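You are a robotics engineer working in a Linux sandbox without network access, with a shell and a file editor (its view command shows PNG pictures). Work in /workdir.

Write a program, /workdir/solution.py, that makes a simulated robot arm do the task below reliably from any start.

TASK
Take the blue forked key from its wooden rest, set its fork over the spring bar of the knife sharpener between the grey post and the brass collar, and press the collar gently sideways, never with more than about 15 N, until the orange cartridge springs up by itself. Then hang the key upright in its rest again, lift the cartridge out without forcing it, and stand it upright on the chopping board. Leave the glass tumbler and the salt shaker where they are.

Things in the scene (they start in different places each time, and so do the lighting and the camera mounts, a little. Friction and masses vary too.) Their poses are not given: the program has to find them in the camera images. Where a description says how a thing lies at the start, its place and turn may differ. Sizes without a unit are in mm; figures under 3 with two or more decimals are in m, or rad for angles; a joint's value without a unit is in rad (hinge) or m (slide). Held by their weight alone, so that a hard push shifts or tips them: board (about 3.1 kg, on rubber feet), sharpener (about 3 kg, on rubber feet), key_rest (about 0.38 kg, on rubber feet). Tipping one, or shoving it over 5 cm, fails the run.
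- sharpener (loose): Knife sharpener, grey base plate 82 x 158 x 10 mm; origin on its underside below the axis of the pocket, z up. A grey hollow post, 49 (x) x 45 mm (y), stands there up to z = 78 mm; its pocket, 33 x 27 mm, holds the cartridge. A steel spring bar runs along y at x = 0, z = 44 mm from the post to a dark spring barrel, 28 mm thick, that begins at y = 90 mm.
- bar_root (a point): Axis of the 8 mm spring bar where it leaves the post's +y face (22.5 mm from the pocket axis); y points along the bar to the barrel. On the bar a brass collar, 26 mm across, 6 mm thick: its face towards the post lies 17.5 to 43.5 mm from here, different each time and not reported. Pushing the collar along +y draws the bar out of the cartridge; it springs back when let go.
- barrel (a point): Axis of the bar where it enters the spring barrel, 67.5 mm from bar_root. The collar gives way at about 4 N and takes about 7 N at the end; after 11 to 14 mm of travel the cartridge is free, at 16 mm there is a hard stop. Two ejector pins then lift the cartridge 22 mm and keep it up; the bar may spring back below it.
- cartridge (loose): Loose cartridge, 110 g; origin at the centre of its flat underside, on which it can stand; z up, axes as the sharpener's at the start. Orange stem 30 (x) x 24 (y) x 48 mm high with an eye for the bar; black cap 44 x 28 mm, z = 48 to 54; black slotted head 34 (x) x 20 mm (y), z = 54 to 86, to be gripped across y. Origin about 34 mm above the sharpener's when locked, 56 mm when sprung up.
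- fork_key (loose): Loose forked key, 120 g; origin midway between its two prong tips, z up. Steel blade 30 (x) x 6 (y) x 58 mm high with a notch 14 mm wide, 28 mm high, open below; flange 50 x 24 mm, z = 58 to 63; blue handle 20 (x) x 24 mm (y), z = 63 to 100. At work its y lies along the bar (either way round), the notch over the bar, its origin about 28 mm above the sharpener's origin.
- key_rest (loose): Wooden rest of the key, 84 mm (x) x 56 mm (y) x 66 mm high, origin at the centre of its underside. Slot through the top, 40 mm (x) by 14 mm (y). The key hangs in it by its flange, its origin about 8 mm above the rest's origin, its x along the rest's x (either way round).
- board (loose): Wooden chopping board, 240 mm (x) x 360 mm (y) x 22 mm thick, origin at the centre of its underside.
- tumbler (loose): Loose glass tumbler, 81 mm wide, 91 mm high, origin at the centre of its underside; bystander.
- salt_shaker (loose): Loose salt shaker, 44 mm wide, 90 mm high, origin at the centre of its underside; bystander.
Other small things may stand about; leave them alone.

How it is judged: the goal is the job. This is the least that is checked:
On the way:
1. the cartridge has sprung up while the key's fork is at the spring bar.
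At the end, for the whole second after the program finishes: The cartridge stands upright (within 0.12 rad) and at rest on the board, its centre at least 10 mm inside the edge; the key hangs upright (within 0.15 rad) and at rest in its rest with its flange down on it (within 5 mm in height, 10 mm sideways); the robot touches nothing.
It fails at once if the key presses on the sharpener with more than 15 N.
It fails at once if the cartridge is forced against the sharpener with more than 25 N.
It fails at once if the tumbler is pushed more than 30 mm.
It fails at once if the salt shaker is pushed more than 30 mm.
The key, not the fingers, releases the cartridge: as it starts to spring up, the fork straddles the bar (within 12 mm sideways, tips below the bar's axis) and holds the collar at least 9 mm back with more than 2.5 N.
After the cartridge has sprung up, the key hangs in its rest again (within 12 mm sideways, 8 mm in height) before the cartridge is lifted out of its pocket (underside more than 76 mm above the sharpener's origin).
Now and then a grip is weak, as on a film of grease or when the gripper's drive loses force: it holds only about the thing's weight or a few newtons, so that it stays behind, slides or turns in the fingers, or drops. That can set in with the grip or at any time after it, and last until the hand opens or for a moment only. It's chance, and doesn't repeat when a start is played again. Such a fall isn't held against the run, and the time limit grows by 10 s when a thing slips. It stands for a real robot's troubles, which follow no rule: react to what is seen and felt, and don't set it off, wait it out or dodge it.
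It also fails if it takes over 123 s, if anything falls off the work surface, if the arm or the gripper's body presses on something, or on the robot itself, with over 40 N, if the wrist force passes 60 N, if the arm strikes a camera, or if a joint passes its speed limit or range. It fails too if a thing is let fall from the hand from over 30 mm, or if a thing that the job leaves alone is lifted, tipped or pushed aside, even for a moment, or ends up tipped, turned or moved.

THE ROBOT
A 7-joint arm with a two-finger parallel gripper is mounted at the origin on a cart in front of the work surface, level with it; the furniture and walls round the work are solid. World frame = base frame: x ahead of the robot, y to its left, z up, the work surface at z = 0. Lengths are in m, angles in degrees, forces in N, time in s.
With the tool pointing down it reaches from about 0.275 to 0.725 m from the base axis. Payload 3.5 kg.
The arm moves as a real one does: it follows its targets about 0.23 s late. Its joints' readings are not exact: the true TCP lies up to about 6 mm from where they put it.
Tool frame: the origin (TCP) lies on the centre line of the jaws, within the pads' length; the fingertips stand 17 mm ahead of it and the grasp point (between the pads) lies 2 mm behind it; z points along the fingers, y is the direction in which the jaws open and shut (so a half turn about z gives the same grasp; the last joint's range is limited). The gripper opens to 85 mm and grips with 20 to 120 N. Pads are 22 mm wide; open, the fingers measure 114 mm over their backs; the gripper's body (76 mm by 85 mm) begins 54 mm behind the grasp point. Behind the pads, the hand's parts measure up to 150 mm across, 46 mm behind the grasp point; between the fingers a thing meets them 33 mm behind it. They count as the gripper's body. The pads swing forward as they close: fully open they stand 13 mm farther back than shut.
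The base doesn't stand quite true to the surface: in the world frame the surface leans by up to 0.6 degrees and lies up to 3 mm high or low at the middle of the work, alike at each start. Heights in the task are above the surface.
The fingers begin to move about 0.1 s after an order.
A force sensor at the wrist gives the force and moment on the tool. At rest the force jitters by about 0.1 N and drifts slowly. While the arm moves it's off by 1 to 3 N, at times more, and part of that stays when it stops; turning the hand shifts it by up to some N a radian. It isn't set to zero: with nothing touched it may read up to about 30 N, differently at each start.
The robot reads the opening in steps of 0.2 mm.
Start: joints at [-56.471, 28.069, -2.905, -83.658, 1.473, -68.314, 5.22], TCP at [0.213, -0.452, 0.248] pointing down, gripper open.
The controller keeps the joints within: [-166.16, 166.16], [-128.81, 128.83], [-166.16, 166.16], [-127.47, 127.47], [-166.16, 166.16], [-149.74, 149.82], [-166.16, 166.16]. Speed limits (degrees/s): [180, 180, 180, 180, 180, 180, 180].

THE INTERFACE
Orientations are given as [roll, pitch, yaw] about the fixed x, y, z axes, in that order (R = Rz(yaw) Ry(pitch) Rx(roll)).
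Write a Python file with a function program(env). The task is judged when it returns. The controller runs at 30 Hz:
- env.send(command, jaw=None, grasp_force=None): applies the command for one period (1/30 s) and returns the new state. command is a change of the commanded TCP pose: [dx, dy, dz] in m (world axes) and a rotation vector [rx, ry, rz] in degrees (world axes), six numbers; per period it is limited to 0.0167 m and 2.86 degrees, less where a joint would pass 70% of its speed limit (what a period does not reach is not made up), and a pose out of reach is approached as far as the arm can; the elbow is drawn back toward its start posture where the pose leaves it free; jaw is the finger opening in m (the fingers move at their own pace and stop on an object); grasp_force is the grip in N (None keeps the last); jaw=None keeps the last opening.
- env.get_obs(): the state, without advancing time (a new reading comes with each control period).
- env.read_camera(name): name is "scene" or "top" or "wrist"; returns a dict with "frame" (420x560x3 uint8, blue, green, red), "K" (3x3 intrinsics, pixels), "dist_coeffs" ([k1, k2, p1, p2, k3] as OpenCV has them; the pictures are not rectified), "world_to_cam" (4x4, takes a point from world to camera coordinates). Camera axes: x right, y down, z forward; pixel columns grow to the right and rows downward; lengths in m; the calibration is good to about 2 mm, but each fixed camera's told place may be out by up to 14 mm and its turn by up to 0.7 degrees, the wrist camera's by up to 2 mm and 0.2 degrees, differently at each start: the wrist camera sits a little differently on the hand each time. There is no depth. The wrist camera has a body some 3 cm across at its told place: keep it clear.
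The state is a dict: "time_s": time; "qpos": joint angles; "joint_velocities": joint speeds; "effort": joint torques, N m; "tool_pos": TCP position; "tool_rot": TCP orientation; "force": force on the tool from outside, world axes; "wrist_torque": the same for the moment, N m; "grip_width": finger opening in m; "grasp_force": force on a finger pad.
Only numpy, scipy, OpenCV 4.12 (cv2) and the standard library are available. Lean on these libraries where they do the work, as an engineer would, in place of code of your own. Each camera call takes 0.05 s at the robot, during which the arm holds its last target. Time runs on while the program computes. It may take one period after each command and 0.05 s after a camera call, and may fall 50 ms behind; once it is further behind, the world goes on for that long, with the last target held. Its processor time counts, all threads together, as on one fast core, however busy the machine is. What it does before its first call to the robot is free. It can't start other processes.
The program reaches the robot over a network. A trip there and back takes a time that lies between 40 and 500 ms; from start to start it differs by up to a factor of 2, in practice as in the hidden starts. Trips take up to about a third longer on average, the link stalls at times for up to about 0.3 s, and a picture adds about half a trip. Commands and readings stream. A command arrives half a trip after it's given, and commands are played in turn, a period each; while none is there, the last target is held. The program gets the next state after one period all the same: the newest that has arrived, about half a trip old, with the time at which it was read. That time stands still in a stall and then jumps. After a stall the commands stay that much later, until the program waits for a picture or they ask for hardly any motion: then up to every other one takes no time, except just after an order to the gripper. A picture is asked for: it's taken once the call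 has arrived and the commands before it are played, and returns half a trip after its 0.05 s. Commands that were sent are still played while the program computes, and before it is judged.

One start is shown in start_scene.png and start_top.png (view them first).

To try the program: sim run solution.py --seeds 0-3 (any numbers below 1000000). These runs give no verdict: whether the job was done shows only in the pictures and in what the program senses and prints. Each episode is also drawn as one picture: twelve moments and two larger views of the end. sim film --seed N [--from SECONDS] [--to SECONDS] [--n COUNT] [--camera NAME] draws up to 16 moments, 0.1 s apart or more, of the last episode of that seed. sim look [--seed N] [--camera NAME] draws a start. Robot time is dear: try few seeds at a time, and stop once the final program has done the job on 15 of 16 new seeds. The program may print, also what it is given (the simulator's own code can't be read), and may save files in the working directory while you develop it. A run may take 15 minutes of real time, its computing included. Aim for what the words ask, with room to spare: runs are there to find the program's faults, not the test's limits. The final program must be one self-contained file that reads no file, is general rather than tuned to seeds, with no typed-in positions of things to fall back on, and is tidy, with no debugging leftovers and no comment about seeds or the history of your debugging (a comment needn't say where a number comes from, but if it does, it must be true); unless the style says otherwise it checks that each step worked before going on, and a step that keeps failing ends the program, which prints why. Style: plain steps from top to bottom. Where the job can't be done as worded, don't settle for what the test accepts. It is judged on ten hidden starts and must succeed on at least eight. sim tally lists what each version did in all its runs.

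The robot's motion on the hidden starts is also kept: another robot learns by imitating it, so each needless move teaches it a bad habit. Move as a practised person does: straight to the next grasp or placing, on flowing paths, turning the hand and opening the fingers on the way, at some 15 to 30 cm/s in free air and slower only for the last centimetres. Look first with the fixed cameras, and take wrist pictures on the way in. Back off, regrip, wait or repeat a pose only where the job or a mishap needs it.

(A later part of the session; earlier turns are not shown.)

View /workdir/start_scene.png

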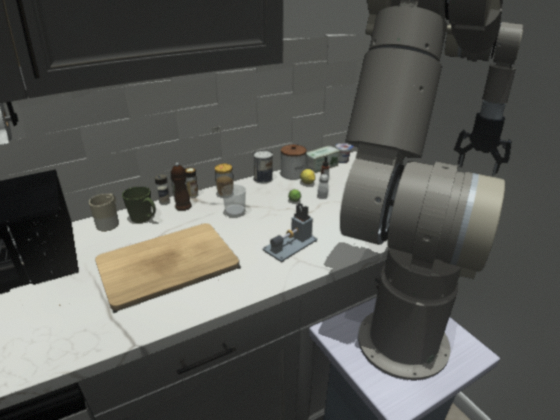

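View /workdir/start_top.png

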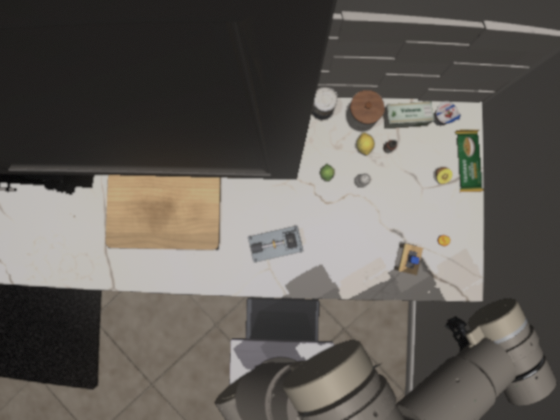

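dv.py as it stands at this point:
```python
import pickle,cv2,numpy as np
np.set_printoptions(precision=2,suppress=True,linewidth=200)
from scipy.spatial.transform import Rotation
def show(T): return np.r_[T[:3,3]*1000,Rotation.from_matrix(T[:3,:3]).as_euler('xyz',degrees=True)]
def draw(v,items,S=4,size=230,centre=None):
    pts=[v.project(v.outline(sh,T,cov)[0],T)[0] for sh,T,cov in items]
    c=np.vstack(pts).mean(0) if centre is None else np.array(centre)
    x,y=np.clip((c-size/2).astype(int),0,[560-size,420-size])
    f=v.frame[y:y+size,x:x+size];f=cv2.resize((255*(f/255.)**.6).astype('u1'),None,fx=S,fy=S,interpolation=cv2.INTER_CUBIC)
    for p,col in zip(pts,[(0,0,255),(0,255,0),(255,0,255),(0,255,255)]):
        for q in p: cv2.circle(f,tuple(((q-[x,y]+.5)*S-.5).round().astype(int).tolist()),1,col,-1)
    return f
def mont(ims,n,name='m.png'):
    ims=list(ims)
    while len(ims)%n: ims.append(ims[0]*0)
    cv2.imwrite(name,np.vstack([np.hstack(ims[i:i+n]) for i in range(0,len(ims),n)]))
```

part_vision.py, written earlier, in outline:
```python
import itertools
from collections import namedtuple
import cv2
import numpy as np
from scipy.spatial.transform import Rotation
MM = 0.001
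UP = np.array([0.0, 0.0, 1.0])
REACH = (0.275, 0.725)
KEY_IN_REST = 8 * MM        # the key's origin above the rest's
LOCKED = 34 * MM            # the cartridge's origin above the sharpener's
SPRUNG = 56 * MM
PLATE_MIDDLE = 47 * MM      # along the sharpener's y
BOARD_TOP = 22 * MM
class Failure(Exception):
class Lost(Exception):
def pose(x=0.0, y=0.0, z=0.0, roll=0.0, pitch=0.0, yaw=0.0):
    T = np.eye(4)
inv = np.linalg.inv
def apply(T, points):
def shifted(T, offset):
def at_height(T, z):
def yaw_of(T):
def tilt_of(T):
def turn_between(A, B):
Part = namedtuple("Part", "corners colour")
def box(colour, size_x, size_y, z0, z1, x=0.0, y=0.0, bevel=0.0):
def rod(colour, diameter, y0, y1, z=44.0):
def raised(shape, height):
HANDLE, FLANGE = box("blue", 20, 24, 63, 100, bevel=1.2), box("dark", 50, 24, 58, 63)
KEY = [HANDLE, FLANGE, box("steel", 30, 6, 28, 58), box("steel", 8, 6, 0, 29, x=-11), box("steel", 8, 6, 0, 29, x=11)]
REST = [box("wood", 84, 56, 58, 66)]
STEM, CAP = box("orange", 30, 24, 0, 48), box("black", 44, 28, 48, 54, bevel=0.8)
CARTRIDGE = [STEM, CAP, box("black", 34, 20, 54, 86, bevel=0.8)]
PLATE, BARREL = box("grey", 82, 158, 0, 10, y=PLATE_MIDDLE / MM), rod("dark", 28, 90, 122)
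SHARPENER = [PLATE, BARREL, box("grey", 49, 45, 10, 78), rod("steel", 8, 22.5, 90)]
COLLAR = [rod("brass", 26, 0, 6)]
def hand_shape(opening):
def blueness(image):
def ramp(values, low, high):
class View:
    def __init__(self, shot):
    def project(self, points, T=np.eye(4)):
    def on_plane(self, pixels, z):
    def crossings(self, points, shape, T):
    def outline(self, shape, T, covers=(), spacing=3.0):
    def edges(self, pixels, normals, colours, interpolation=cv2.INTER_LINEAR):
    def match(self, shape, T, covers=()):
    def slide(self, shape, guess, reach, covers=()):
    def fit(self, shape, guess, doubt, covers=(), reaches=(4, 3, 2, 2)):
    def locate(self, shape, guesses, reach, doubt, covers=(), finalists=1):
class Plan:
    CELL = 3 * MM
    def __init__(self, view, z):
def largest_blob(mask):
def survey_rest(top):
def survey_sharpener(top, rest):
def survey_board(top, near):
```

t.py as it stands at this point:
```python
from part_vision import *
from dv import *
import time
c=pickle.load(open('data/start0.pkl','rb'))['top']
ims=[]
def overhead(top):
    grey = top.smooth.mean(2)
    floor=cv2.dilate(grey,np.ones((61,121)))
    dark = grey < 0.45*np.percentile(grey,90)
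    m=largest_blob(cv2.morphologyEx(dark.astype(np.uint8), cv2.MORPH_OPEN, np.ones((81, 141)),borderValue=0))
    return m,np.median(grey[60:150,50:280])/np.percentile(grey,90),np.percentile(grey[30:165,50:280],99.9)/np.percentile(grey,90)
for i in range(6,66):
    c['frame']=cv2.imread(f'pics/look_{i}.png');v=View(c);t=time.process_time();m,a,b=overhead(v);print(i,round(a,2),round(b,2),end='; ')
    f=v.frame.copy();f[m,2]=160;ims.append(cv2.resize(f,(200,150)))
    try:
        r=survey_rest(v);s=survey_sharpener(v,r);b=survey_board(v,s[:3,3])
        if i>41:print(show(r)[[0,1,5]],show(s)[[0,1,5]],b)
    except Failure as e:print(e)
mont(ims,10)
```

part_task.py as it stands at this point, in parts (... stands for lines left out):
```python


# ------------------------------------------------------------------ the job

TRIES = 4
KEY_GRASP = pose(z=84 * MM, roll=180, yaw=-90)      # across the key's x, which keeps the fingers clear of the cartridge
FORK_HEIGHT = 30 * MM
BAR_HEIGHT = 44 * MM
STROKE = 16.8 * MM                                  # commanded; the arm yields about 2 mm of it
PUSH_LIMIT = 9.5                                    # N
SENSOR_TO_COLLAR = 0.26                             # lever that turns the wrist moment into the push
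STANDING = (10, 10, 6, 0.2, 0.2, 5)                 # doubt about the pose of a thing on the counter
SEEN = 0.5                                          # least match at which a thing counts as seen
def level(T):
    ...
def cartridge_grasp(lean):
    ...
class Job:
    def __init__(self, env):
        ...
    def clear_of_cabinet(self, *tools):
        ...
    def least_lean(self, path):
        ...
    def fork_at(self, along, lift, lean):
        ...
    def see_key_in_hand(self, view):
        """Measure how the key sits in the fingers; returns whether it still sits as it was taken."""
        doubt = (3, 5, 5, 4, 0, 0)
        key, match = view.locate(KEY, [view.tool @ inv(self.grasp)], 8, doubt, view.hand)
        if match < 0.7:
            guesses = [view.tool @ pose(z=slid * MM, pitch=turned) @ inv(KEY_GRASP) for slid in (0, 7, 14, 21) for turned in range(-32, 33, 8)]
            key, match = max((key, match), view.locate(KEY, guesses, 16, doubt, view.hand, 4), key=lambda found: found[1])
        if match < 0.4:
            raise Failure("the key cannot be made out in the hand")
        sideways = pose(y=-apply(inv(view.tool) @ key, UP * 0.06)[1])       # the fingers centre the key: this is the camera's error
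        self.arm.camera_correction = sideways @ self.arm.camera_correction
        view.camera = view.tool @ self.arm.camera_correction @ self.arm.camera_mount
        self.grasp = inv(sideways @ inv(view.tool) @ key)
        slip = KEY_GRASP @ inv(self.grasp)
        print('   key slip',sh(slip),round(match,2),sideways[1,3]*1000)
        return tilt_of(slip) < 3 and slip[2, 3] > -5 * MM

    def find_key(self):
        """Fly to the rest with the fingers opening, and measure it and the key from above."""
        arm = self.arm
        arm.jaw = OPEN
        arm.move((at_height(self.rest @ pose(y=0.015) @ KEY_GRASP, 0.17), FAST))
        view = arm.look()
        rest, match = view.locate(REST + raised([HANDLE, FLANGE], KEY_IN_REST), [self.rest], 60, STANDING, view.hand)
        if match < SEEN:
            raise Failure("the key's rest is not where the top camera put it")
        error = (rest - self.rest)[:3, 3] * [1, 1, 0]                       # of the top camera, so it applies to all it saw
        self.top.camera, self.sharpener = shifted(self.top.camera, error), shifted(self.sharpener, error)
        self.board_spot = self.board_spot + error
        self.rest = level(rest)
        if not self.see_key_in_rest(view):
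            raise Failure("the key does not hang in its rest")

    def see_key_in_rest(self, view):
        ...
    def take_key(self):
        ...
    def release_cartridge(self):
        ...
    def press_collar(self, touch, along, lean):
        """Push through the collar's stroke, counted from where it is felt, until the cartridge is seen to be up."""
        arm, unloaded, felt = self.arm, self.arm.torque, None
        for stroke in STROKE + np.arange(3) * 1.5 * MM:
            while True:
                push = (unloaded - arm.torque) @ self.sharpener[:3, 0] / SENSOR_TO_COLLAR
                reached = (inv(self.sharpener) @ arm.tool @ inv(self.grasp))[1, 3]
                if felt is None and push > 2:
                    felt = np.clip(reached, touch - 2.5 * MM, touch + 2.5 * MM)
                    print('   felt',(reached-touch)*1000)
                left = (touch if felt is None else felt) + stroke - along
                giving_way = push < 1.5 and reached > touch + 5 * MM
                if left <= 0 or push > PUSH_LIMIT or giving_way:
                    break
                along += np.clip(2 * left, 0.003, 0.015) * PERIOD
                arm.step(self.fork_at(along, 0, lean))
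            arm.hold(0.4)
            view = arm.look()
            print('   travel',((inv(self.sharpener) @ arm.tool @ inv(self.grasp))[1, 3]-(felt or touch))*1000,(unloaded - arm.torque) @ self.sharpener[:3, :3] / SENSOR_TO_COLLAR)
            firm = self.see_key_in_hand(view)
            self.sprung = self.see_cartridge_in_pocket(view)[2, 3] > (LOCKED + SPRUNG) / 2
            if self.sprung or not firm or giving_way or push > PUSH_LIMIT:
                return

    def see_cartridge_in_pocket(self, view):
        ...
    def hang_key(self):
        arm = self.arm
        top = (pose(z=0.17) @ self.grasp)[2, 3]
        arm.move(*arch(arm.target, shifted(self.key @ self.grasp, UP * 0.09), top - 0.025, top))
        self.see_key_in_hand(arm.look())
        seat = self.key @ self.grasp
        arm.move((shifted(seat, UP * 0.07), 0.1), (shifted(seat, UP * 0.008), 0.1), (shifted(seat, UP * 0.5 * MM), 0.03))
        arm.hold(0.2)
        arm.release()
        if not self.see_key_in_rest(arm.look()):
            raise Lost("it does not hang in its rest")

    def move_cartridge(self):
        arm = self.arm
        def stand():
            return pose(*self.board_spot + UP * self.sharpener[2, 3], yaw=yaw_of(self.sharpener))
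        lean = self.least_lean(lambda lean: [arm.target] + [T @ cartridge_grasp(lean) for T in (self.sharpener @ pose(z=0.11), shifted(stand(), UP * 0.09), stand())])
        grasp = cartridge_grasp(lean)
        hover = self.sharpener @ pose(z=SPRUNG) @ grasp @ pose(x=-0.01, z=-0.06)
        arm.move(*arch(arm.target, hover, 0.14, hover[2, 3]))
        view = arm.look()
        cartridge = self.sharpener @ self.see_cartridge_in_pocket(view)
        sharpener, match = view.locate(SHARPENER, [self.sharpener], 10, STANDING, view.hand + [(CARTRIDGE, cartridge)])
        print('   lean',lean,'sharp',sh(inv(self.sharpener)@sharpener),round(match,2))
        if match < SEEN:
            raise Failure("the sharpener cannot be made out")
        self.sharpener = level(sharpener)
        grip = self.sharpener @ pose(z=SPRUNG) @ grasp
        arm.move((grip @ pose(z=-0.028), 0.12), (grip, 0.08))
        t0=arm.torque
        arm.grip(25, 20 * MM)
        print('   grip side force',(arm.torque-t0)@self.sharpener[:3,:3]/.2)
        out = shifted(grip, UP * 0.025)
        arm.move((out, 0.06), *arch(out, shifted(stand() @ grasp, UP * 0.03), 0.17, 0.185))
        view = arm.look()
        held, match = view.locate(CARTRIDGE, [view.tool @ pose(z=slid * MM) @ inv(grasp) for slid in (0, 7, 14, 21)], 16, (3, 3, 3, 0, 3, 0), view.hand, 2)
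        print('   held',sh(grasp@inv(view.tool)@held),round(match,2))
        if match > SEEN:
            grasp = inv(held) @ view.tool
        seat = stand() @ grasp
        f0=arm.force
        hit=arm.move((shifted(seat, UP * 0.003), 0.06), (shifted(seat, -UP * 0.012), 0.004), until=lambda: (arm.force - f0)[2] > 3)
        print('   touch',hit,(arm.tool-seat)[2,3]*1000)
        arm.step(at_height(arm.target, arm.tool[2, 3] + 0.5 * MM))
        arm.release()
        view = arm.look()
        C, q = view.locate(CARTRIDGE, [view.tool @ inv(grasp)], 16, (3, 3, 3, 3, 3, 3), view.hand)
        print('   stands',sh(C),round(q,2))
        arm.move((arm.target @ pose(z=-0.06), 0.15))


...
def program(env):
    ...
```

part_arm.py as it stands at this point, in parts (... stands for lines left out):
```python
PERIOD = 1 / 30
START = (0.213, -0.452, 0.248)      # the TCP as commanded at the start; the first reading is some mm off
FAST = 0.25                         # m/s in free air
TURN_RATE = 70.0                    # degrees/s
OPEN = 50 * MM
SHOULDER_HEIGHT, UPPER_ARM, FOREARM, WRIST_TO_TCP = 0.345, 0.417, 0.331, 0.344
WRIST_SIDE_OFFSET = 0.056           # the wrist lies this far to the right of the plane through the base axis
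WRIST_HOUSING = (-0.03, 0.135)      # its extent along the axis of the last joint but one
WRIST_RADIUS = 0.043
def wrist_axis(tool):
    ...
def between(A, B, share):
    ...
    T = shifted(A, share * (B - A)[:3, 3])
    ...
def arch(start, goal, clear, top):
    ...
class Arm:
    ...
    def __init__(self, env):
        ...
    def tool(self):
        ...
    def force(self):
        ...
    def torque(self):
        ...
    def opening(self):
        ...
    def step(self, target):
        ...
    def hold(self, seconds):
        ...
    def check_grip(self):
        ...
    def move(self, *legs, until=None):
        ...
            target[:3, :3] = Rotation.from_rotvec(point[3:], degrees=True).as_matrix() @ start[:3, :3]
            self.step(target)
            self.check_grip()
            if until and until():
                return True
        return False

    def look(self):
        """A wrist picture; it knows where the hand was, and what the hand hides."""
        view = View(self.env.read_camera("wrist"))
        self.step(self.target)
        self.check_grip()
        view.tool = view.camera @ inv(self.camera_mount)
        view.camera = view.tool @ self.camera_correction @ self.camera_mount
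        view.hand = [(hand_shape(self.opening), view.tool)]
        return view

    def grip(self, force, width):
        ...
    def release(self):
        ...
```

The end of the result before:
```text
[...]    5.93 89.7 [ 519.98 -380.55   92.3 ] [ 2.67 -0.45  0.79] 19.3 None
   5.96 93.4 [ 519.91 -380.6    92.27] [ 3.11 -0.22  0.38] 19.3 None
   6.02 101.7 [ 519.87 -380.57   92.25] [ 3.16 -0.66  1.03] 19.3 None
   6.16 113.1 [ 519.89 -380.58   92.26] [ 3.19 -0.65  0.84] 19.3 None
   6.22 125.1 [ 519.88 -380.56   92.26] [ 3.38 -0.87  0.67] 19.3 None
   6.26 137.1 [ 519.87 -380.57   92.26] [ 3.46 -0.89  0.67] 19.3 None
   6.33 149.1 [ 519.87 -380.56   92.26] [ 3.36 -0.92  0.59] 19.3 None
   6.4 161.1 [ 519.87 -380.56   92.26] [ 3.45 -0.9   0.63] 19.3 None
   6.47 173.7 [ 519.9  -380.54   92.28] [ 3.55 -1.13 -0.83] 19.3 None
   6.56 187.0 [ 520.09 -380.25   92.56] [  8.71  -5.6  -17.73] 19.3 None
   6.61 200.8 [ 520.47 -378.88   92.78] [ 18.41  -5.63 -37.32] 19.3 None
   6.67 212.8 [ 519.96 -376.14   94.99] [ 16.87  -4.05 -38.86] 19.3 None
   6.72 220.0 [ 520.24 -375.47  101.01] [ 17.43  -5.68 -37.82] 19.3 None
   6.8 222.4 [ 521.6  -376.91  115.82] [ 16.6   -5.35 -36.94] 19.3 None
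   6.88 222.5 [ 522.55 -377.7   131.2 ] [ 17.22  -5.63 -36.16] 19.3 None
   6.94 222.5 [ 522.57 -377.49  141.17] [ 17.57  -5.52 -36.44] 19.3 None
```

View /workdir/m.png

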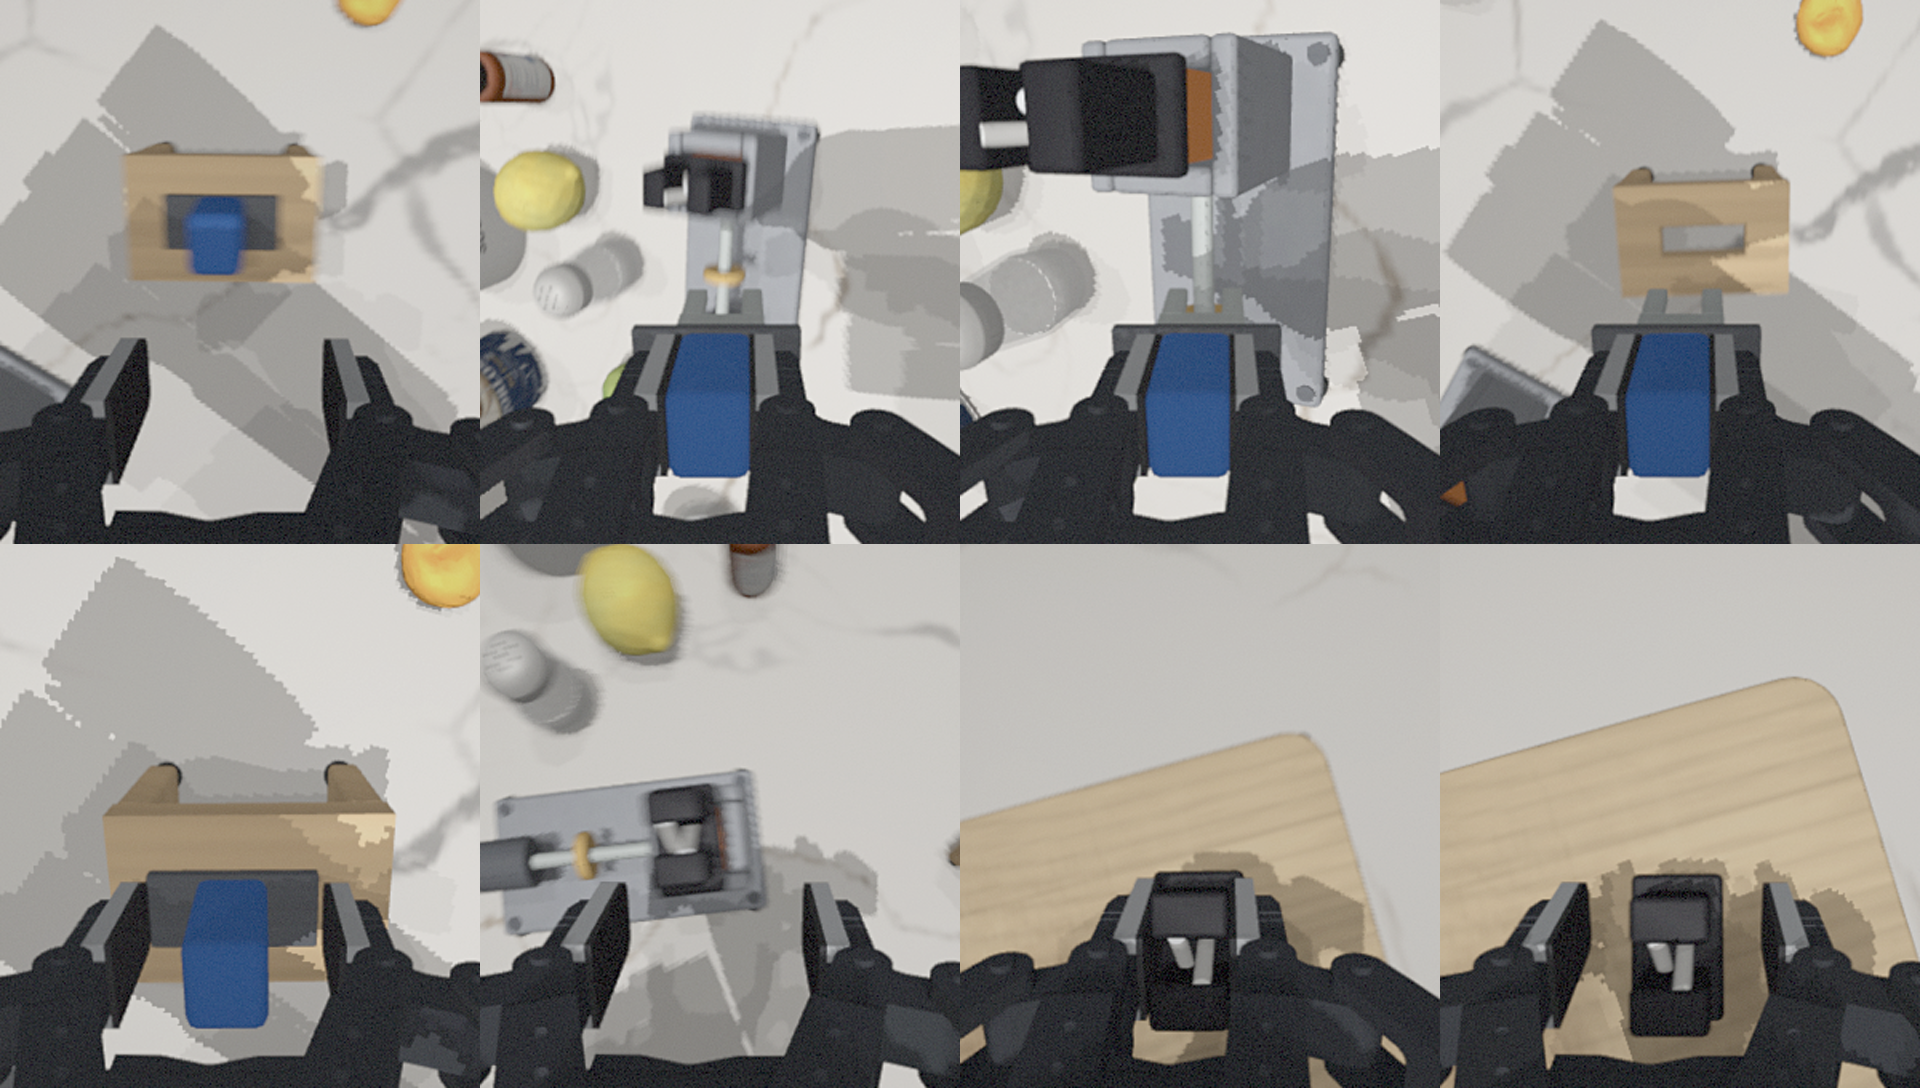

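```bash
cd /workdir; python3 -c "
from dv import *
log,pics=pickle.load(open('data/run6.pkl','rb'))
for c,o,j in log:
  if 4.9<o['time_s']<8.6: print(round(o['time_s'],2),(c+[.213,-.452,.248])*1000,o['tool_pos']*1000,o['tool_rot'],o['force'],o['wrist_torque'],round(o['grip_width']*1000,1),round(o['grasp_force']))
" | awk 'NR%2'; sim film --seed 47 --from 6.3 --to 7.4 --n 12 --camera wrist
```

```text
4.92 [ 522.52 -377.2    89.05] [ 522.57 -373.15  125.61] [179.95   0.05 -76.99] [-14.89   1.96   5.17] [ 0.    0.75 -0.28] 50.0 0
4.92 [ 522.52 -377.2    89.05] [ 522.49 -373.46  124.72] [179.94   0.06 -76.99] [-15.06   2.07   5.12] [ 0.01  0.75 -0.26] 50.0 0
5.09 [ 522.52 -377.2    89.05] [ 522.52 -376.7   110.98] [179.99   0.01 -76.91] [-14.88   2.51   4.99] [ 0.03  0.75 -0.26] 50.0 0
5.16 [ 522.52 -377.2    89.05] [ 522.74 -377.05  105.96] [-179.98   -0.01  -76.87] [-14.68   2.15   5.27] [ 0.02  0.75 -0.27] 50.0 0
5.22 [ 522.52 -377.2    89.05] [ 522.75 -377.09  101.48] [-179.99    0.    -76.85] [-14.71   2.32   5.32] [ 0.03  0.74 -0.27] 50.0 0
5.28 [ 522.52 -377.2    89.05] [ 522.52 -376.93   96.88] [179.98   0.05 -76.82] [-14.9    2.72   5.09] [ 0.05  0.75 -0.28] 50.0 0
5.35 [ 522.52 -377.2    89.05] [ 522.36 -376.95   93.79] [179.96   0.07 -76.81] [-15.06   2.64   4.86] [ 0.04  0.75 -0.27] 50.0 0
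5.42 [ 522.52 -377.2    89.05] [ 522.44 -377.25   92.03] [179.98   0.03 -76.8 ] [-14.55   2.71   5.19] [ 0.05  0.73 -0.28] 50.0 0
5.47 [ 522.52 -377.2    89.05] [ 522.44 -377.53   91.16] [179.99  -0.   -76.8 ] [-14.72   2.64   5.13] [ 0.05  0.75 -0.27] 50.0 0
5.55 [ 522.52 -377.2    89.05] [ 522.51 -377.71   90.57] [-179.99   -0.02  -76.82] [-14.93   2.6    5.09] [ 0.03  0.74 -0.26] 50.0 0
5.62 [ 522.52 -377.2    89.05] [ 522.63 -377.65   90.19] [-179.98   -0.02  -76.83] [-14.7    2.54   4.96] [ 0.03  0.75 -0.27] 42.8 0
5.69 [ 522.52 -377.2    89.05] [ 524.16 -377.96   91.28] [-179.79   -0.15  -76.81] [-7.8   5.13 12.92] [ 0.64 -0.42 -0.27] 33.2 5
5.75 [ 522.52 -377.2    89.05] [ 521.49 -379.26   92.02] [179.85  -0.19 -76.88] [-29.98   6.93  38.65] [ 1.11  3.65 -0.38] 24.6 19
5.81 [ 522.52 -377.2    89.05] [ 519.9  -380.57   92.31] [179.75  -0.16 -76.9 ] [-29.04   8.14  40.19] [ 1.44  3.41 -0.1 ] 19.3 77
5.87 [ 522.52 -377.2    89.05] [ 520.07 -380.47   92.34] [179.73  -0.18 -76.87] [-29.26   6.06  39.26] [ 0.9   3.6  -0.14] 19.3 77
5.93 [ 522.52 -377.2    89.7 ] [ 519.98 -380.55   92.3 ] [179.72  -0.19 -76.86] [-29.34   7.58  41.17] [ 1.34  3.45 -0.13] 19.3 77
5.96 [ 522.52 -377.2    93.41] [ 519.91 -380.6    92.27] [179.72  -0.18 -76.87] [-28.9    7.81  40.75] [ 1.38  3.3  -0.12] 19.3 77
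6.02 [ 522.52 -377.2   101.7 ] [ 519.87 -380.57   92.25] [179.72  -0.18 -76.88] [-28.85   7.37  41.4 ] [ 1.27  3.28 -0.13] 19.3 77
6.16 [ 522.52 -377.2   113.05] [ 519.89 -380.58   92.26] [179.71  -0.19 -76.87] [-28.82   7.38  41.22] [ 1.29  3.28 -0.13] 19.3 78
6.22 [ 522.52 -377.2   125.05] [ 519.88 -380.56   92.26] [179.71  -0.19 -76.87] [-28.63   7.16  41.05] [ 1.26  3.25 -0.12] 19.3 77
6.26 [ 522.52 -377.2   137.05] [ 519.87 -380.57   92.26] [179.71  -0.19 -76.88] [-28.55   7.13  41.05] [ 1.25  3.23 -0.13] 19.3 77
6.33 [ 522.52 -377.2   149.05] [ 519.87 -380.56   92.26] [179.71  -0.18 -76.88] [-28.65   7.11  40.97] [ 1.24  3.23 -0.12] 19.3 77
6.4 [ 522.61 -376.86  161.14] [ 519.87 -380.56   92.26] [179.71  -0.18 -76.88] [-28.56   7.13  41.01] [ 1.23  3.22 -0.12] 19.3 77
6.47 [ 523.19 -374.64  173.68] [ 519.9  -380.54   92.28] [179.71  -0.18 -76.88] [-28.46   6.9   39.55] [ 1.18  3.22 -0.13] 19.3 77
6.56 [ 524.61 -369.23  187.  ] [ 520.09 -380.25   92.56] [179.75  -0.15 -76.89] [-23.3    2.43  22.64] [ 0.06  2.42 -0.19] 19.3 74
6.61 [ 526.69 -361.3   200.78] [ 520.47 -378.88   92.78] [179.82   0.01 -76.95] [-13.6    2.4    3.05] [ 0.02  0.6  -0.28] 19.3 73
6.67 [ 529.23 -351.62  212.81] [ 519.96 -376.14   94.99] [179.67   0.32 -76.81] [-15.14   3.98   1.51] [ 0.15  0.74 -0.27] 19.3 73
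6.72 [ 532.44 -339.36  220.04] [ 520.24 -375.47  101.01] [179.64   0.37 -76.75] [-14.58   2.35   2.55] [-0.06  0.72 -0.27] 19.3 73
6.8 [ 536.34 -324.47  222.36] [ 521.6  -376.91  115.82] [179.84   0.16 -76.82] [-15.41   2.68   3.44] [ 0.02  0.73 -0.27] 19.3 73
6.88 [ 540.55 -308.45  222.54] [ 522.55 -377.7   131.2 ] [-179.99    0.02  -76.88] [-14.8    2.39   4.22] [ 0.01  0.74 -0.26] 19.3 73
6.94 [ 544.77 -292.32  222.54] [ 522.57 -377.49  141.17] [-179.98    0.03  -76.9 ] [-14.44   2.5    3.94] [ 0.02  0.75 -0.28] 19.3 73
7.01 [ 549.   -276.2   222.54] [ 522.58 -376.95  152.75] [-179.94    0.01  -77.04] [-14.62   2.71   3.9 ] [ 0.02  0.75 -0.27] 19.3 73
7.08 [ 553.23 -260.08  222.54] [ 522.53 -376.11  164.96] [-179.84   -0.13  -77.43] [-14.12   1.6    3.5 ] [-0.02  0.74 -0.28] 19.3 73
7.15 [ 557.45 -243.96  222.54] [ 523.51 -372.08  179.51] [-179.4    -0.24  -78.25] [-15.21   0.97   3.63] [-0.04  0.83 -0.26] 19.3 73
7.22 [ 561.68 -227.84  222.54] [ 527.77 -364.32  194.96] [-178.55   -0.51  -79.24] [-14.07   1.31   4.26] [ 0.01  0.75 -0.26] 19.3 73
7.29 [ 565.91 -211.71  222.54] [ 530.52 -355.7   207.05] [-177.74   -0.79  -80.53] [-14.5    1.03   5.09] [-0.01  0.82 -0.25] 19.3 73
7.36 [ 570.13 -195.59  222.54] [ 533.44 -344.78  215.06] [-176.78   -1.06  -82.17] [-15.11   1.04   4.87] [-0.02  0.85 -0.24] 19.3 73
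7.41 [ 574.36 -179.47  222.54] [ 536.26 -334.78  218.8 ] [-175.95   -1.24  -83.52] [-14.88   1.49   4.53] [ 0.02  0.85 -0.24] 19.3 73
7.41 [ 578.45 -163.88  222.54] [ 536.26 -334.78  218.8 ] [-175.95   -1.24  -83.52] [-14.88   1.49   4.53] [ 0.02  0.85 -0.24] 19.3 73
7.53 [ 581.68 -151.55  222.54] [ 543.65 -306.19  223.04] [-173.69   -1.53  -87.32] [-15.24   2.01   3.45] [ 0.07  0.92 -0.23] 19.3 73
7.61 [ 583.37 -145.09  222.54] [ 548.33 -288.37  224.13] [-172.21   -1.67  -89.81] [-15.61   2.92   4.35] [ 0.08  0.96 -0.21] 19.3 73
7.67 [ 583.8  -143.46  222.54] [ 552.03 -274.36  224.64] [-171.02   -1.72  -91.8 ] [-15.42   2.7    3.94] [ 0.11  0.97 -0.21] 19.3 73
8.43 [ 583.82 -143.39  222.54] [ 584.47 -144.6   225.23] [-159.98    0.12 -110.33] [-15.81   3.16   3.38] [ 0.27  1.21 -0.13] 19.3 73
8.49 [ 583.98 -143.51  222.04] [ 584.33 -144.73  225.26] [-159.91    0.13 -110.51] [-15.99   3.02   3.48] [ 0.26  1.21 -0.13] 19.3 73
8.58 [ 584.89 -144.21  219.17] [ 584.21 -144.7   225.05] [-159.86    0.13 -110.65] [-15.78   3.01   3.52] [ 0.26  1.19 -0.14] 19.3 73
picture: /workdir/pics/part_1_47.png
```

```bash
cd /workdir; cat > t.py <<'E'
from part_vision import *
from dv import *
tool=lambda o:pose(*o['tool_pos'],*o['tool_rot'])
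G=pose(z=.084,roll=180,yaw=-90);ims=[]
for r in (2,3,4,5,6):
  log,pics=pickle.load(open(f'data/run{r}.pkl','rb'))
  M=inv(tool(log[0][1]))@inv(pics[0][1]['world_to_cam']);print(r,show(M))
  for n,c,o,k in pics[3:6]:
    v=View(c);T=v.camera@inv(M);cov=[(hand_shape(o['grip_width']),T)]
    out=[]
    for sh,d in((KEY,(3,5,5,4,0,0)),(KEY,(3,5,5,4,1,1)),(KEY[:2],(3,5,5,4,1,1)),(KEY,(3,3,2,0,0,1))):
        K,q=v.locate(sh,[T@inv(G)],8,d,cov);out.append(str(show(inv(T@inv(G))@K).round(1))+f' {q:.2f}')
        if len(out)==1 and r in(4,5):ims.append(draw(v,[(KEY,K,cov)],S=4,size=160,centre=(260,280)))
    print(*out)
mont(ims,3)
E
python3 t.py
```

View /workdir/m.png

```text
2 [  73.85    7.87 -125.2   -16.72   -0.     89.98]
[ 0.8  0.4 -0.8 -1.2  0.  -0. ] 0.76 [ 0.8  0.4 -0.7 -1.2  0.   0.2] 0.76 [ 0.8  0.1 -1.  -1.5  0.1  0.2] 0.93 [0.7 1.3 0.4 0.  0.  0.2] 0.75
[ 0.8 -0.1 -0.7 -1.5  0.   0. ] 0.78 [ 0.6 -0.1 -0.6 -1.5  0.1  0.1] 0.78 [ 0.8 -0.5 -1.  -2.   0.   0.1] 0.92 [0.7 1.1 0.6 0.  0.  0.1] 0.76
[ 0.8  0.5 -1.  -1.2  0.   0. ] 0.84 [ 0.9  0.5 -1.  -1.2 -0.   0.1] 0.84 [ 0.9  0.2 -1.1 -1.5 -0.   0.1] 0.92 [ 0.8  1.3  0.2 -0.   0.   0.1] 0.84
3 [  73.85    7.87 -125.2   -16.72   -0.     89.98]
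[ 0.6  0.7 -1.9 -0.9  0.   0. ] 0.81 [ 0.6  0.7 -1.9 -0.9 -0.  -0.1] 0.81 [-0.1 -0.  -2.4 -1.7  0.4  0. ] 0.87 [ 0.6  1.2 -0.7  0.   0.  -0.3] 0.82
[ 0.5  0.3 -1.4 -0.9  0.   0. ] 0.82 [ 0.3  0.3 -1.3 -0.9  0.1 -0.1] 0.82 [-0.  -0.3 -2.3 -1.8  0.4  0.1] 0.87 [ 0.4  0.8 -0.2  0.   0.  -0.2] 0.84
[ 0.5  0.8 -1.6 -0.7  0.   0. ] 0.87 [ 0.4  0.8 -1.6 -0.7  0.1 -0. ] 0.87 [-0.   0.2 -2.4 -1.5  0.4  0.1] 0.88 [ 0.4  1.1 -0.6  0.   0.  -0. ] 0.87
4 [  73.85    7.88 -125.2   -16.72   -0.     89.98]
[ 2.5  1.2 -2.3 -0.7  0.   0. ] 0.83 [ 2.8  1.3 -2.5 -0.8 -0.2  0.4] 0.83 [ 2.6  1.4 -2.4 -0.6 -0.1  0.5] 0.90 [ 2.6  1.6 -1.4 -0.   0.   0.4] 0.83
[ 2.5  0.8 -2.7 -1.1  0.  -0. ] 0.75 [ 2.8  0.8 -2.7 -1.1 -0.2  0.3] 0.76 [ 2.7  0.6 -3.  -1.4 -0.1  0.3] 0.90 [ 2.5  1.4 -1.3 -0.   0.   0.3] 0.75
[ 2.5  1.1 -2.6 -0.9  0.  -0. ] 0.80 [ 2.6  1.3 -2.7 -0.8 -0.1  0.3] 0.82 [ 2.7  1.6 -2.3 -0.4 -0.1  0.3] 0.90 [ 2.5  1.6 -1.5  0.   0.   0.3] 0.81
5 [  73.86    7.87 -125.2   -16.72   -0.     89.98]
[ 0.3  1.  -2.5 -1.6  0.   0. ] 0.83 [ 0.4  1.  -2.5 -1.5 -0.1  0.1] 0.82 [ 0.1  0.1 -3.4 -2.6  0.2  0.1] 0.88 [ 0.4  1.7 -0.3  0.   0.   0.1] 0.83
[ 0.3  0.4 -2.6 -1.9  0.  -0. ] 0.84 [ 0.2  0.4 -2.6 -1.9  0.   0.1] 0.83 [ 0.3 -0.4 -3.4 -3.   0.1  0.1] 0.89 [ 0.3  1.6 -0.4 -0.   0.   0.2] 0.82
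[ 0.3  0.9 -2.6 -1.6  0.  -0. ] 0.86 [ 0.4  0.9 -2.6 -1.6 -0.   0.2] 0.86 [ 0.4  0.1 -3.2 -2.5 -0.   0.2] 0.88 [ 0.3  1.7 -0.5 -0.   0.   0.1] 0.86
6 [  73.86    7.81 -125.21  -16.72   -0.     89.97]
[ 1.3  2.  -2.5 -0.5  0.   0. ] 0.83 [ 0.9  1.9 -2.2 -0.4  0.2  0.4] 0.84 [ 1.2  0.6 -4.6 -2.6  0.1  0.3] 0.88 [ 1.3  2.1 -1.6 -0.   0.   0.3] 0.84
[ 1.3  1.6 -2.5 -0.7  0.   0. ] 0.78 [ 0.8  1.6 -2.4 -0.7  0.3  0.3] 0.79 [ 1.3  0.  -5.3 -3.2 -0.   0.2] 0.89 [ 1.3  2.1 -1.7 -0.   0.   0.2] 0.81
[ 1.3  1.7 -2.4 -0.6  0.   0. ] 0.86 [ 1.   1.7 -2.2 -0.6  0.2  0.2] 0.86 [ 1.3  1.1 -3.7 -1.7 -0.   0.1] 0.91 [ 1.3  2.  -1.5  0.   0.   0.2] 0.87
```

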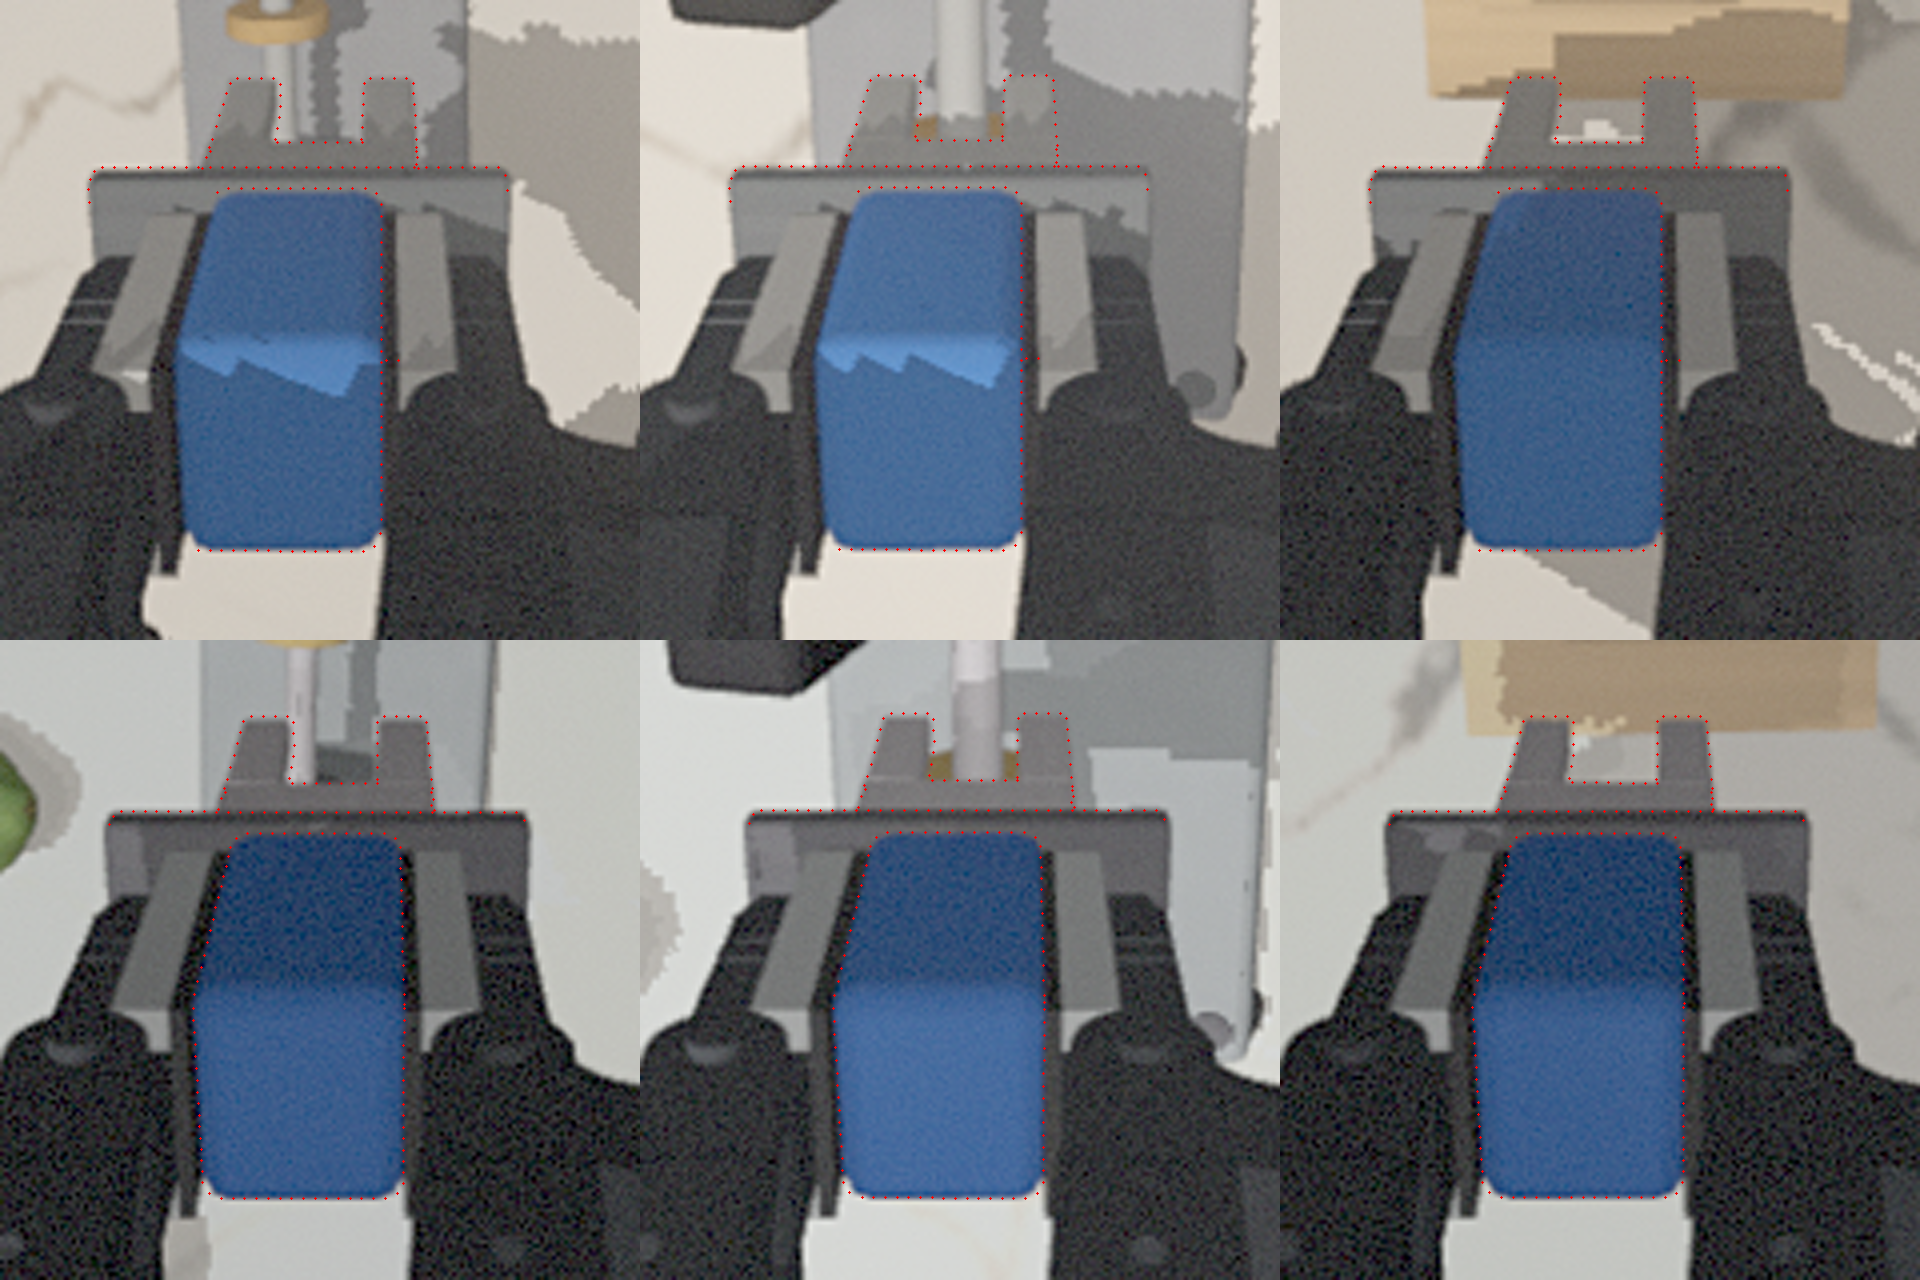

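```bash
cd /workdir; python3 - <<'E'
s=open('part_task.py').read()
a=s.index('        doubt = (3, 5, 5, 4, 0, 0)');b=s.index('    def find_key')
s=s[:a]+'''        doubt, as_taken = (3, 5, 5, 4, 0, 0), view.tool @ inv(KEY_GRASP)
        key, match = view.locate(KEY, [as_taken], 8, doubt, view.hand)
        if match < 0.7:
            guesses = [view.tool @ pose(z=slid * MM, pitch=turned) @ inv(KEY_GRASP) for slid in (0, 7, 14, 21) for turned in range(-32, 33, 8)]
            key, match = max((key, match), view.locate(KEY, guesses, 16, doubt, view.hand, 4), key=lambda found: found[1])
        print('   key slip',sh(inv(as_taken) @ key),round(match,2))
        if match < 0.4:
            raise Failure("the key cannot be made out in the hand")
        slip = inv(as_taken) @ key
        firm = tilt_of(slip) < 4 and slip[2, 3] > -6 * MM
        if firm:
            key = view.locate(KEY, [as_taken], 12, (3, 3, 2, 0, 0, 0), view.hand)[0]
            print('      ',sh(inv(as_taken) @ key))
        sideways = pose(y=-apply(inv(view.tool) @ key, UP * 0.06)[1])       # the fingers centre the key: this is the camera's error
        self.arm.camera_correction = sideways @ self.arm.camera_correction
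        view.camera = view.tool @ self.arm.camera_correction @ self.arm.camera_mount
        self.grasp = inv(sideways @ inv(view.tool) @ key)
        return firm

'''+s[b:]
s=s.replace("pose(z=84 * MM,","pose(z=87 * MM,")
s=s.replace("        if match > SEEN:\n            grasp","        if match > SEEN and np.linalg.norm((held - view.tool @ inv(grasp))[:3, 3]) > 7 * MM:\n            grasp")
s=s.replace("(shifted(seat, UP * 0.003), 0.06), (shifted(seat, -UP * 0.012), 0.004)","(shifted(seat, UP * 0.002), 0.06), (shifted(seat, -UP * 0.012), 0.0035)")
s=s.replace("            arm.hold(0.4)\n            view = arm.look()","            view = arm.look(settle=0.4)")
s=s.replace("self.see_key_in_hand(arm.look())","self.see_key_in_hand(arm.look(settle=0))").replace("self.see_key_in_rest(arm.look())","self.see_key_in_rest(arm.look(settle=0))")
s=s.replace("0.17, 0.185))\n        view = arm.look()","0.17, 0.185))\n        view = arm.look(settle=0)").replace("arm.release()\n        view = arm.look()","arm.release()\n        view = arm.look(settle=0)")
open('part_task.py','w').write(s)
s=open('part_arm.py').read()
s=s.replace('''    def look(self):
        """A wrist picture; it knows where the hand was, and what the hand hides."""
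''','''    def look(self, settle=0.3):
        """A wrist picture, once the lagging arm has caught up; it knows where the hand was, and what the hand hides."""
        self.hold(settle)
''')
open('part_arm.py','w').write(s)
E
cat > go.sh <<'E'
cat part_vision.py part_arm.py part_task.py $2 harness.py > dev.py; sim run dev.py --seeds $1 | sed -E 's/([0-9]\.[0-9]{2})[0-9]+/\1/g; s/ +/ /g'
E
sh go.sh 20,23,25,33,34,35,8,9
```

```text
seed 20: ran (30.49 s, 0.89 s of it while the program computed)
 peaks (forces smoothed over 0.04 s; joint_speed as a share of its limit): {'wrist_N': 15.25, 'joint_speed': 0.32}
 printed:
 key in rest [ 0.4 1.7 -3.4] 0.92
 key slip [ 0.9 -0.3 -1.8 -0.9 0. -0. ] 0.84
 [ 1. -0. -0.3 -0. 0. 0. ]
 lean 0 sharp [-0.4 -0.5 -0.7 0.1 -0.3 -1.1] 0.81 [525.2 -57.7 -0.7 0.1 -0.3 0.5] collar 62.76 0.72
 felt 0.44
 travel 14.47 [ 6.6 -0.5 -0.3]
 key slip [-0.1 -1. -3.2 -1.9 0. 0. ] 0.74
 [-0.2 0.5 -1.5 0. 0. -0. ]
 in pocket [-0.9 -1.5 57.7 -0.1 -0.8 0.3] 0.93
 key slip [ 0.1 -0.3 -2.9 -1.3 0. 0. ] 0.83
 [ 0.1 0.4 -1.1 -0. 0. 0. ]
 key in rest [ 1.1 0.6 -2.7] 0.91
 in pocket [-0.6 -2.4 57. -0.1 -0.6 0.3] 0.92
 lean 2 sharp [ 0.1 -0.4 -0.9 0.1 -0.5 0.4] 0.78
 grip side force [0.1 0.7 0. ]
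 held [-0.7 -0.4 1.2 -0. -1.3 0. ] 0.65
 touch True -0.81
 stands [510.6 219. 20.7 0.3 -1.5 0.9] 0.87
 saved run 8
seed 23: ran (9.87 s, 0.54 s of it while the program computed)
 peaks (forces smoothed over 0.04 s; joint_speed as a share of its limit): {'wrist_N': 8.42, 'joint_speed': 0.31}
 printed:
 key in rest [ 0.4 0.5 -2.7] 0.92
 Stopped: it slipped out of the fingers 6.35
 saved run 7
seed 25: ran (32.35 s, 0.52 s of it while the program computed)
 peaks (forces smoothed over 0.04 s; joint_speed as a share of its limit): {'wrist_N': 21.62, 'joint_speed': 0.33}
 printed:
 key in rest [ 0.4 -0. -0.9] 0.91
 key slip [ 2.4 1. -1.4 -1.1 0. 0. ] 0.8
 [ 2.4 1.7 -0.1 -0. 0. 0. ]
 lean 10 sharp [ 2.8 -0.2 1.3 -0.1 -0.3 -0.6] 0.75 [ 568.7 -275.7 1.3 -0.1 -0.3 -7.4] collar 46.96 0.49
 felt 1.77
 travel 14.70 [6.5 0.2 0.9]
 key slip [-0. 0.2 -3.4 -2.6 0. 0. ] 0.74
 [-0.3 2.1 -1. 0. 0. 0. ]
 in pocket [-1.5 -1.5 56.4 -0.1 -0.2 0.3] 0.88
 key slip [ 0.2 1.1 -2.8 -1.6 0. -0. ] 0.86
 [ 0.1 2. -0.8 -0. 0. -0. ]
 key in rest [ 0.7 0.7 -0.2] 0.92
 in pocket [-1.6 -1.5 55.7 0.2 -0.9 0.3] 0.94
 lean 12 sharp [ 0.1 -0.5 0.8 0. -0.3 0.8] 0.76
 grip side force [ 0.2 0.6 -0. ]
 held [-2.5 -0.2 -2.4 0. -1.4 0. ] 0.71
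 touch True -2.15
 stands [479.1 212.2 20. 0.4 -1.1 -6.5] 0.95
 saved run 9
seed 33: ran (30.93 s, 0.51 s of it while the program computed)
 peaks (forces smoothed over 0.04 s; joint_speed as a share of its limit): {'wrist_N': 13.08, 'joint_speed': 0.3}
 printed:
 key in rest [ 0. 0.5 -1. ] 0.93
 key slip [ 1. 0.8 -1.9 -0.4 0. -0. ] 0.78
 [ 1. 1.1 -1.4 -0. 0. -0. ]
 lean 14 sharp [ 1.1 0.2 -0.4 0.1 -0.2 -0.4] 0.74 [540.4 -67.6 -0.4 0.1 -0.2 -13.2] collar 45.21 0.72
 felt 0.90
 travel 14.70 [6.5 1. 1.3]
 key slip [-0.1 0.6 -3.8 -1.3 0. 0. ] 0.81
 [-0.1 1.2 -1.7 -0. 0. 0. ]
 in pocket [-1. -2.2 56.2 -1.6 0. 0.2] 0.88
 key slip [-0. 0.7 -3.7 -1.3 0. 0. ] 0.88
 [-0. 1.2 -1.6 0. 0. 0. ]
 key in rest [ 0.4 0.9 -2.2] 0.91
 in pocket [ 1.4 0. 56.1 0.2 -0.6 0.1] 0.98
 lean 14 sharp [ 2.9 1.9 1.1 0.1 -0.1 0.5] 0.81
 grip side force [ 0. 0.7 -0. ]
 held [-3.2 0.5 1.8 0. 1. 0. ] 0.64
 touch True -0.93
 stands [494.8 231.4 20.1 -0.1 -0.9 -12.2] 0.91
 saved run 10
seed 34: ran (33.25 s, 0.53 s of it while the program computed)
 peaks (forces smoothed over 0.04 s; joint_speed as a share of its limit): {'wrist_N': 19.53, 'joint_speed': 0.22}
 printed:
 key in rest [ 0.3 1.3 -3.2] 0.89
 key slip [ 1.9 0.2 -1.8 -1.5 0. -0. ] 0.74
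 [1.9 0.9 0.3 0. 0. 0. ]
 lean 0 sharp [ 1.3 1.8 0.3 0. -0.3 -0.8] 0.8 [461.8 11.8 0.3 0. -0.3 7.3] collar 53.63 0.72
 felt 1.67
 travel 15.15 [ 6.8 0.1 -0.2]
 key slip [ 0. -1.1 -2.9 -2.9 0. -0. ] 0.73
 [-0.2 1. -0. 0. 0. -0. ]
 in pocket [-0.6 -2.9 55.2 0.4 -0.5 0.1] 0.94
 key slip [ 0.1 0.6 -2.2 -1.4 0. -0. ] 0.83
 [ 0.1 1.2 -0.3 0. 0. -0. ]
 key in rest [ 0.3 1.5 -3.1] 0.9
 in pocket [-0.9 -3.4 54.3 -0.4 -0.9 0.3] 0.96
 lean 0 sharp [-0.1 -1.7 -2.2 0.2 -0.3 0.2] 0.84
 grip side force [ 0.1 0.9 -0. ]
 held [-1.1 -0.3 -0.5 0. -1.7 0. ] 0.7
 touch True -0.91
 stands [435.3 321.7 19.1 -0.1 -1.4 7.5] 0.91
 saved run 12
seed 35: ran (32.38 s, 0.61 s of it while the program computed)
 peaks (forces smoothed over 0.04 s; joint_speed as a share of its limit): {'wrist_N': 14.49, 'joint_speed': 0.33}
 printed:
 key in rest [ 0. 0.8 -3. ] 0.94
 key slip [ 0.4 -0.3 -3.6 -1.1 0. -0. ] 0.81
 [ 0.3 0.3 -2.1 0. 0. -0. ]
 lean 8 sharp [ 5.1 -2.9 -1.4 -0.1 -0.2 -0.4] 0.73 [523.4 -43.2 -1.4 -0.1 -0.2 22.6] collar 44.22 0.54
 felt 1.82
 travel 15.36 [6.8 0.2 0.7]
 key slip [ 0.1 -0.9 -3.2 -1.3 0. -0. ] 0.82
 [-0. -0.1 -1.6 0. 0. -0. ]
 in pocket [-1.6 -2. 55.8 0.8 -0.1 0. ] 0.88
 key slip [ 0.2 -0.3 -3.8 -1.1 0. 0. ] 0.86
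 [ 0.1 0.3 -2.4 0. 0. -0. ]
 key in rest [ 0.7 -0.3 -2.6] 0.92
 in pocket [-2.6 -2.4 55.3 -0.1 -0.5 0. ] 0.92
 lean 10 sharp [-1.1 -1.2 -0.7 0.1 -0.1 0.6] 0.85
 grip side force [-0.1 0.5 -0. ]
 held [-2. -0. -0.9 0. -0.9 -0. ] 0.66
 touch True -0.92
 stands [458.2 341.9 18. 0.1 -1. 23.2] 0.95
 saved run 13
seed 8: stopped at 12.66 s: the force at the wrist passed 60 N (12.66 s, 1.01 s of it while the program computed)
 peaks (forces smoothed over 0.04 s; joint_speed as a share of its limit): {'wrist_N': 61.09, 'joint_speed': 0.33}
 printed:
 key in rest [ 0.2 1. -3.5] 0.93
 key slip [ 1.7 18. 0.4 13.9 0. -0. ] 0.68
 The key has slipped in the fingers: hanging it up to take it anew.
 key slip [-0. 0.1 -1.1 -1.4 0. -0. ] 0.83
 [-0.1 0.8 0.7 0. 0. 0. ]
 saved run 11
seed 9: ran (31.99 s, 0.47 s of it while the program computed)
 peaks (forces smoothed over 0.04 s; joint_speed as a share of its limit): {'wrist_N': 23.62, 'joint_speed': 0.37}
 printed:
 key in rest [ 0.1 0.1 -0.9] 0.74
 key slip [ 0.2 1.1 -4. -1.4 0. -0. ] 0.75
 [ 0.2 1.7 -1.8 -0. 0. -0. ]
 lean 0 sharp [ 1.4 -1.2 2.3 -0.1 -0.2 -0.1] 0.68 [ 434.4 -205.4 2.3 -0.1 -0.2 14.1] collar 62.43 0.42
 felt 2.60
 travel 15.54 [ 7. 1. -0.]
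 key slip [-0.1 0.3 -3.9 -1.9 0. -0. ] 0.73
 [ 0. 1.1 -1. 0. 0. -0. ]
 in pocket [-0.8 -2.7 55.4 -0.5 -0.8 -0.2] 0.6
 key slip [-0.1 1.5 -3.6 -0.8 0. 0. ] 0.78
 [-0. 1.5 -1.8 -0. 0. 0. ]
 key in rest [ 0.2 1. -1.9] 0.84
 in pocket [ 0.8 -1. 54.9 -0.3 -1.1 -0.4] 0.92
 lean 0 sharp [ 1. 0.3 -4.1 0.1 -0.2 0.1] 0.8
 grip side force [ 0.4 0.6 -0. ]
 held [-0.9 -0.4 0.9 -0. -1.9 0. ] 0.61
 touch True -1.14
 stands [432.2 142.3 20.2 -0.3 -1.7 14.3] 0.85
 saved run 14
seed 8 drawn, picture: /workdir/pics/film_17_8.png
seed 9 drawn, picture: /workdir/pics/film_17_9.png
seed 20 drawn, picture: /workdir/pics/film_17_20.png
seed 23 drawn, picture: /workdir/pics/film_17_23.png
seed 25 drawn, picture: /workdir/pics/film_17_25.png
seed 33 drawn, picture: /workdir/pics/film_17_33.png
seed 34 drawn, picture: /workdir/pics/film_17_34.png
seed 35 drawn, picture: /workdir/pics/film_17_35.png
8 run
```

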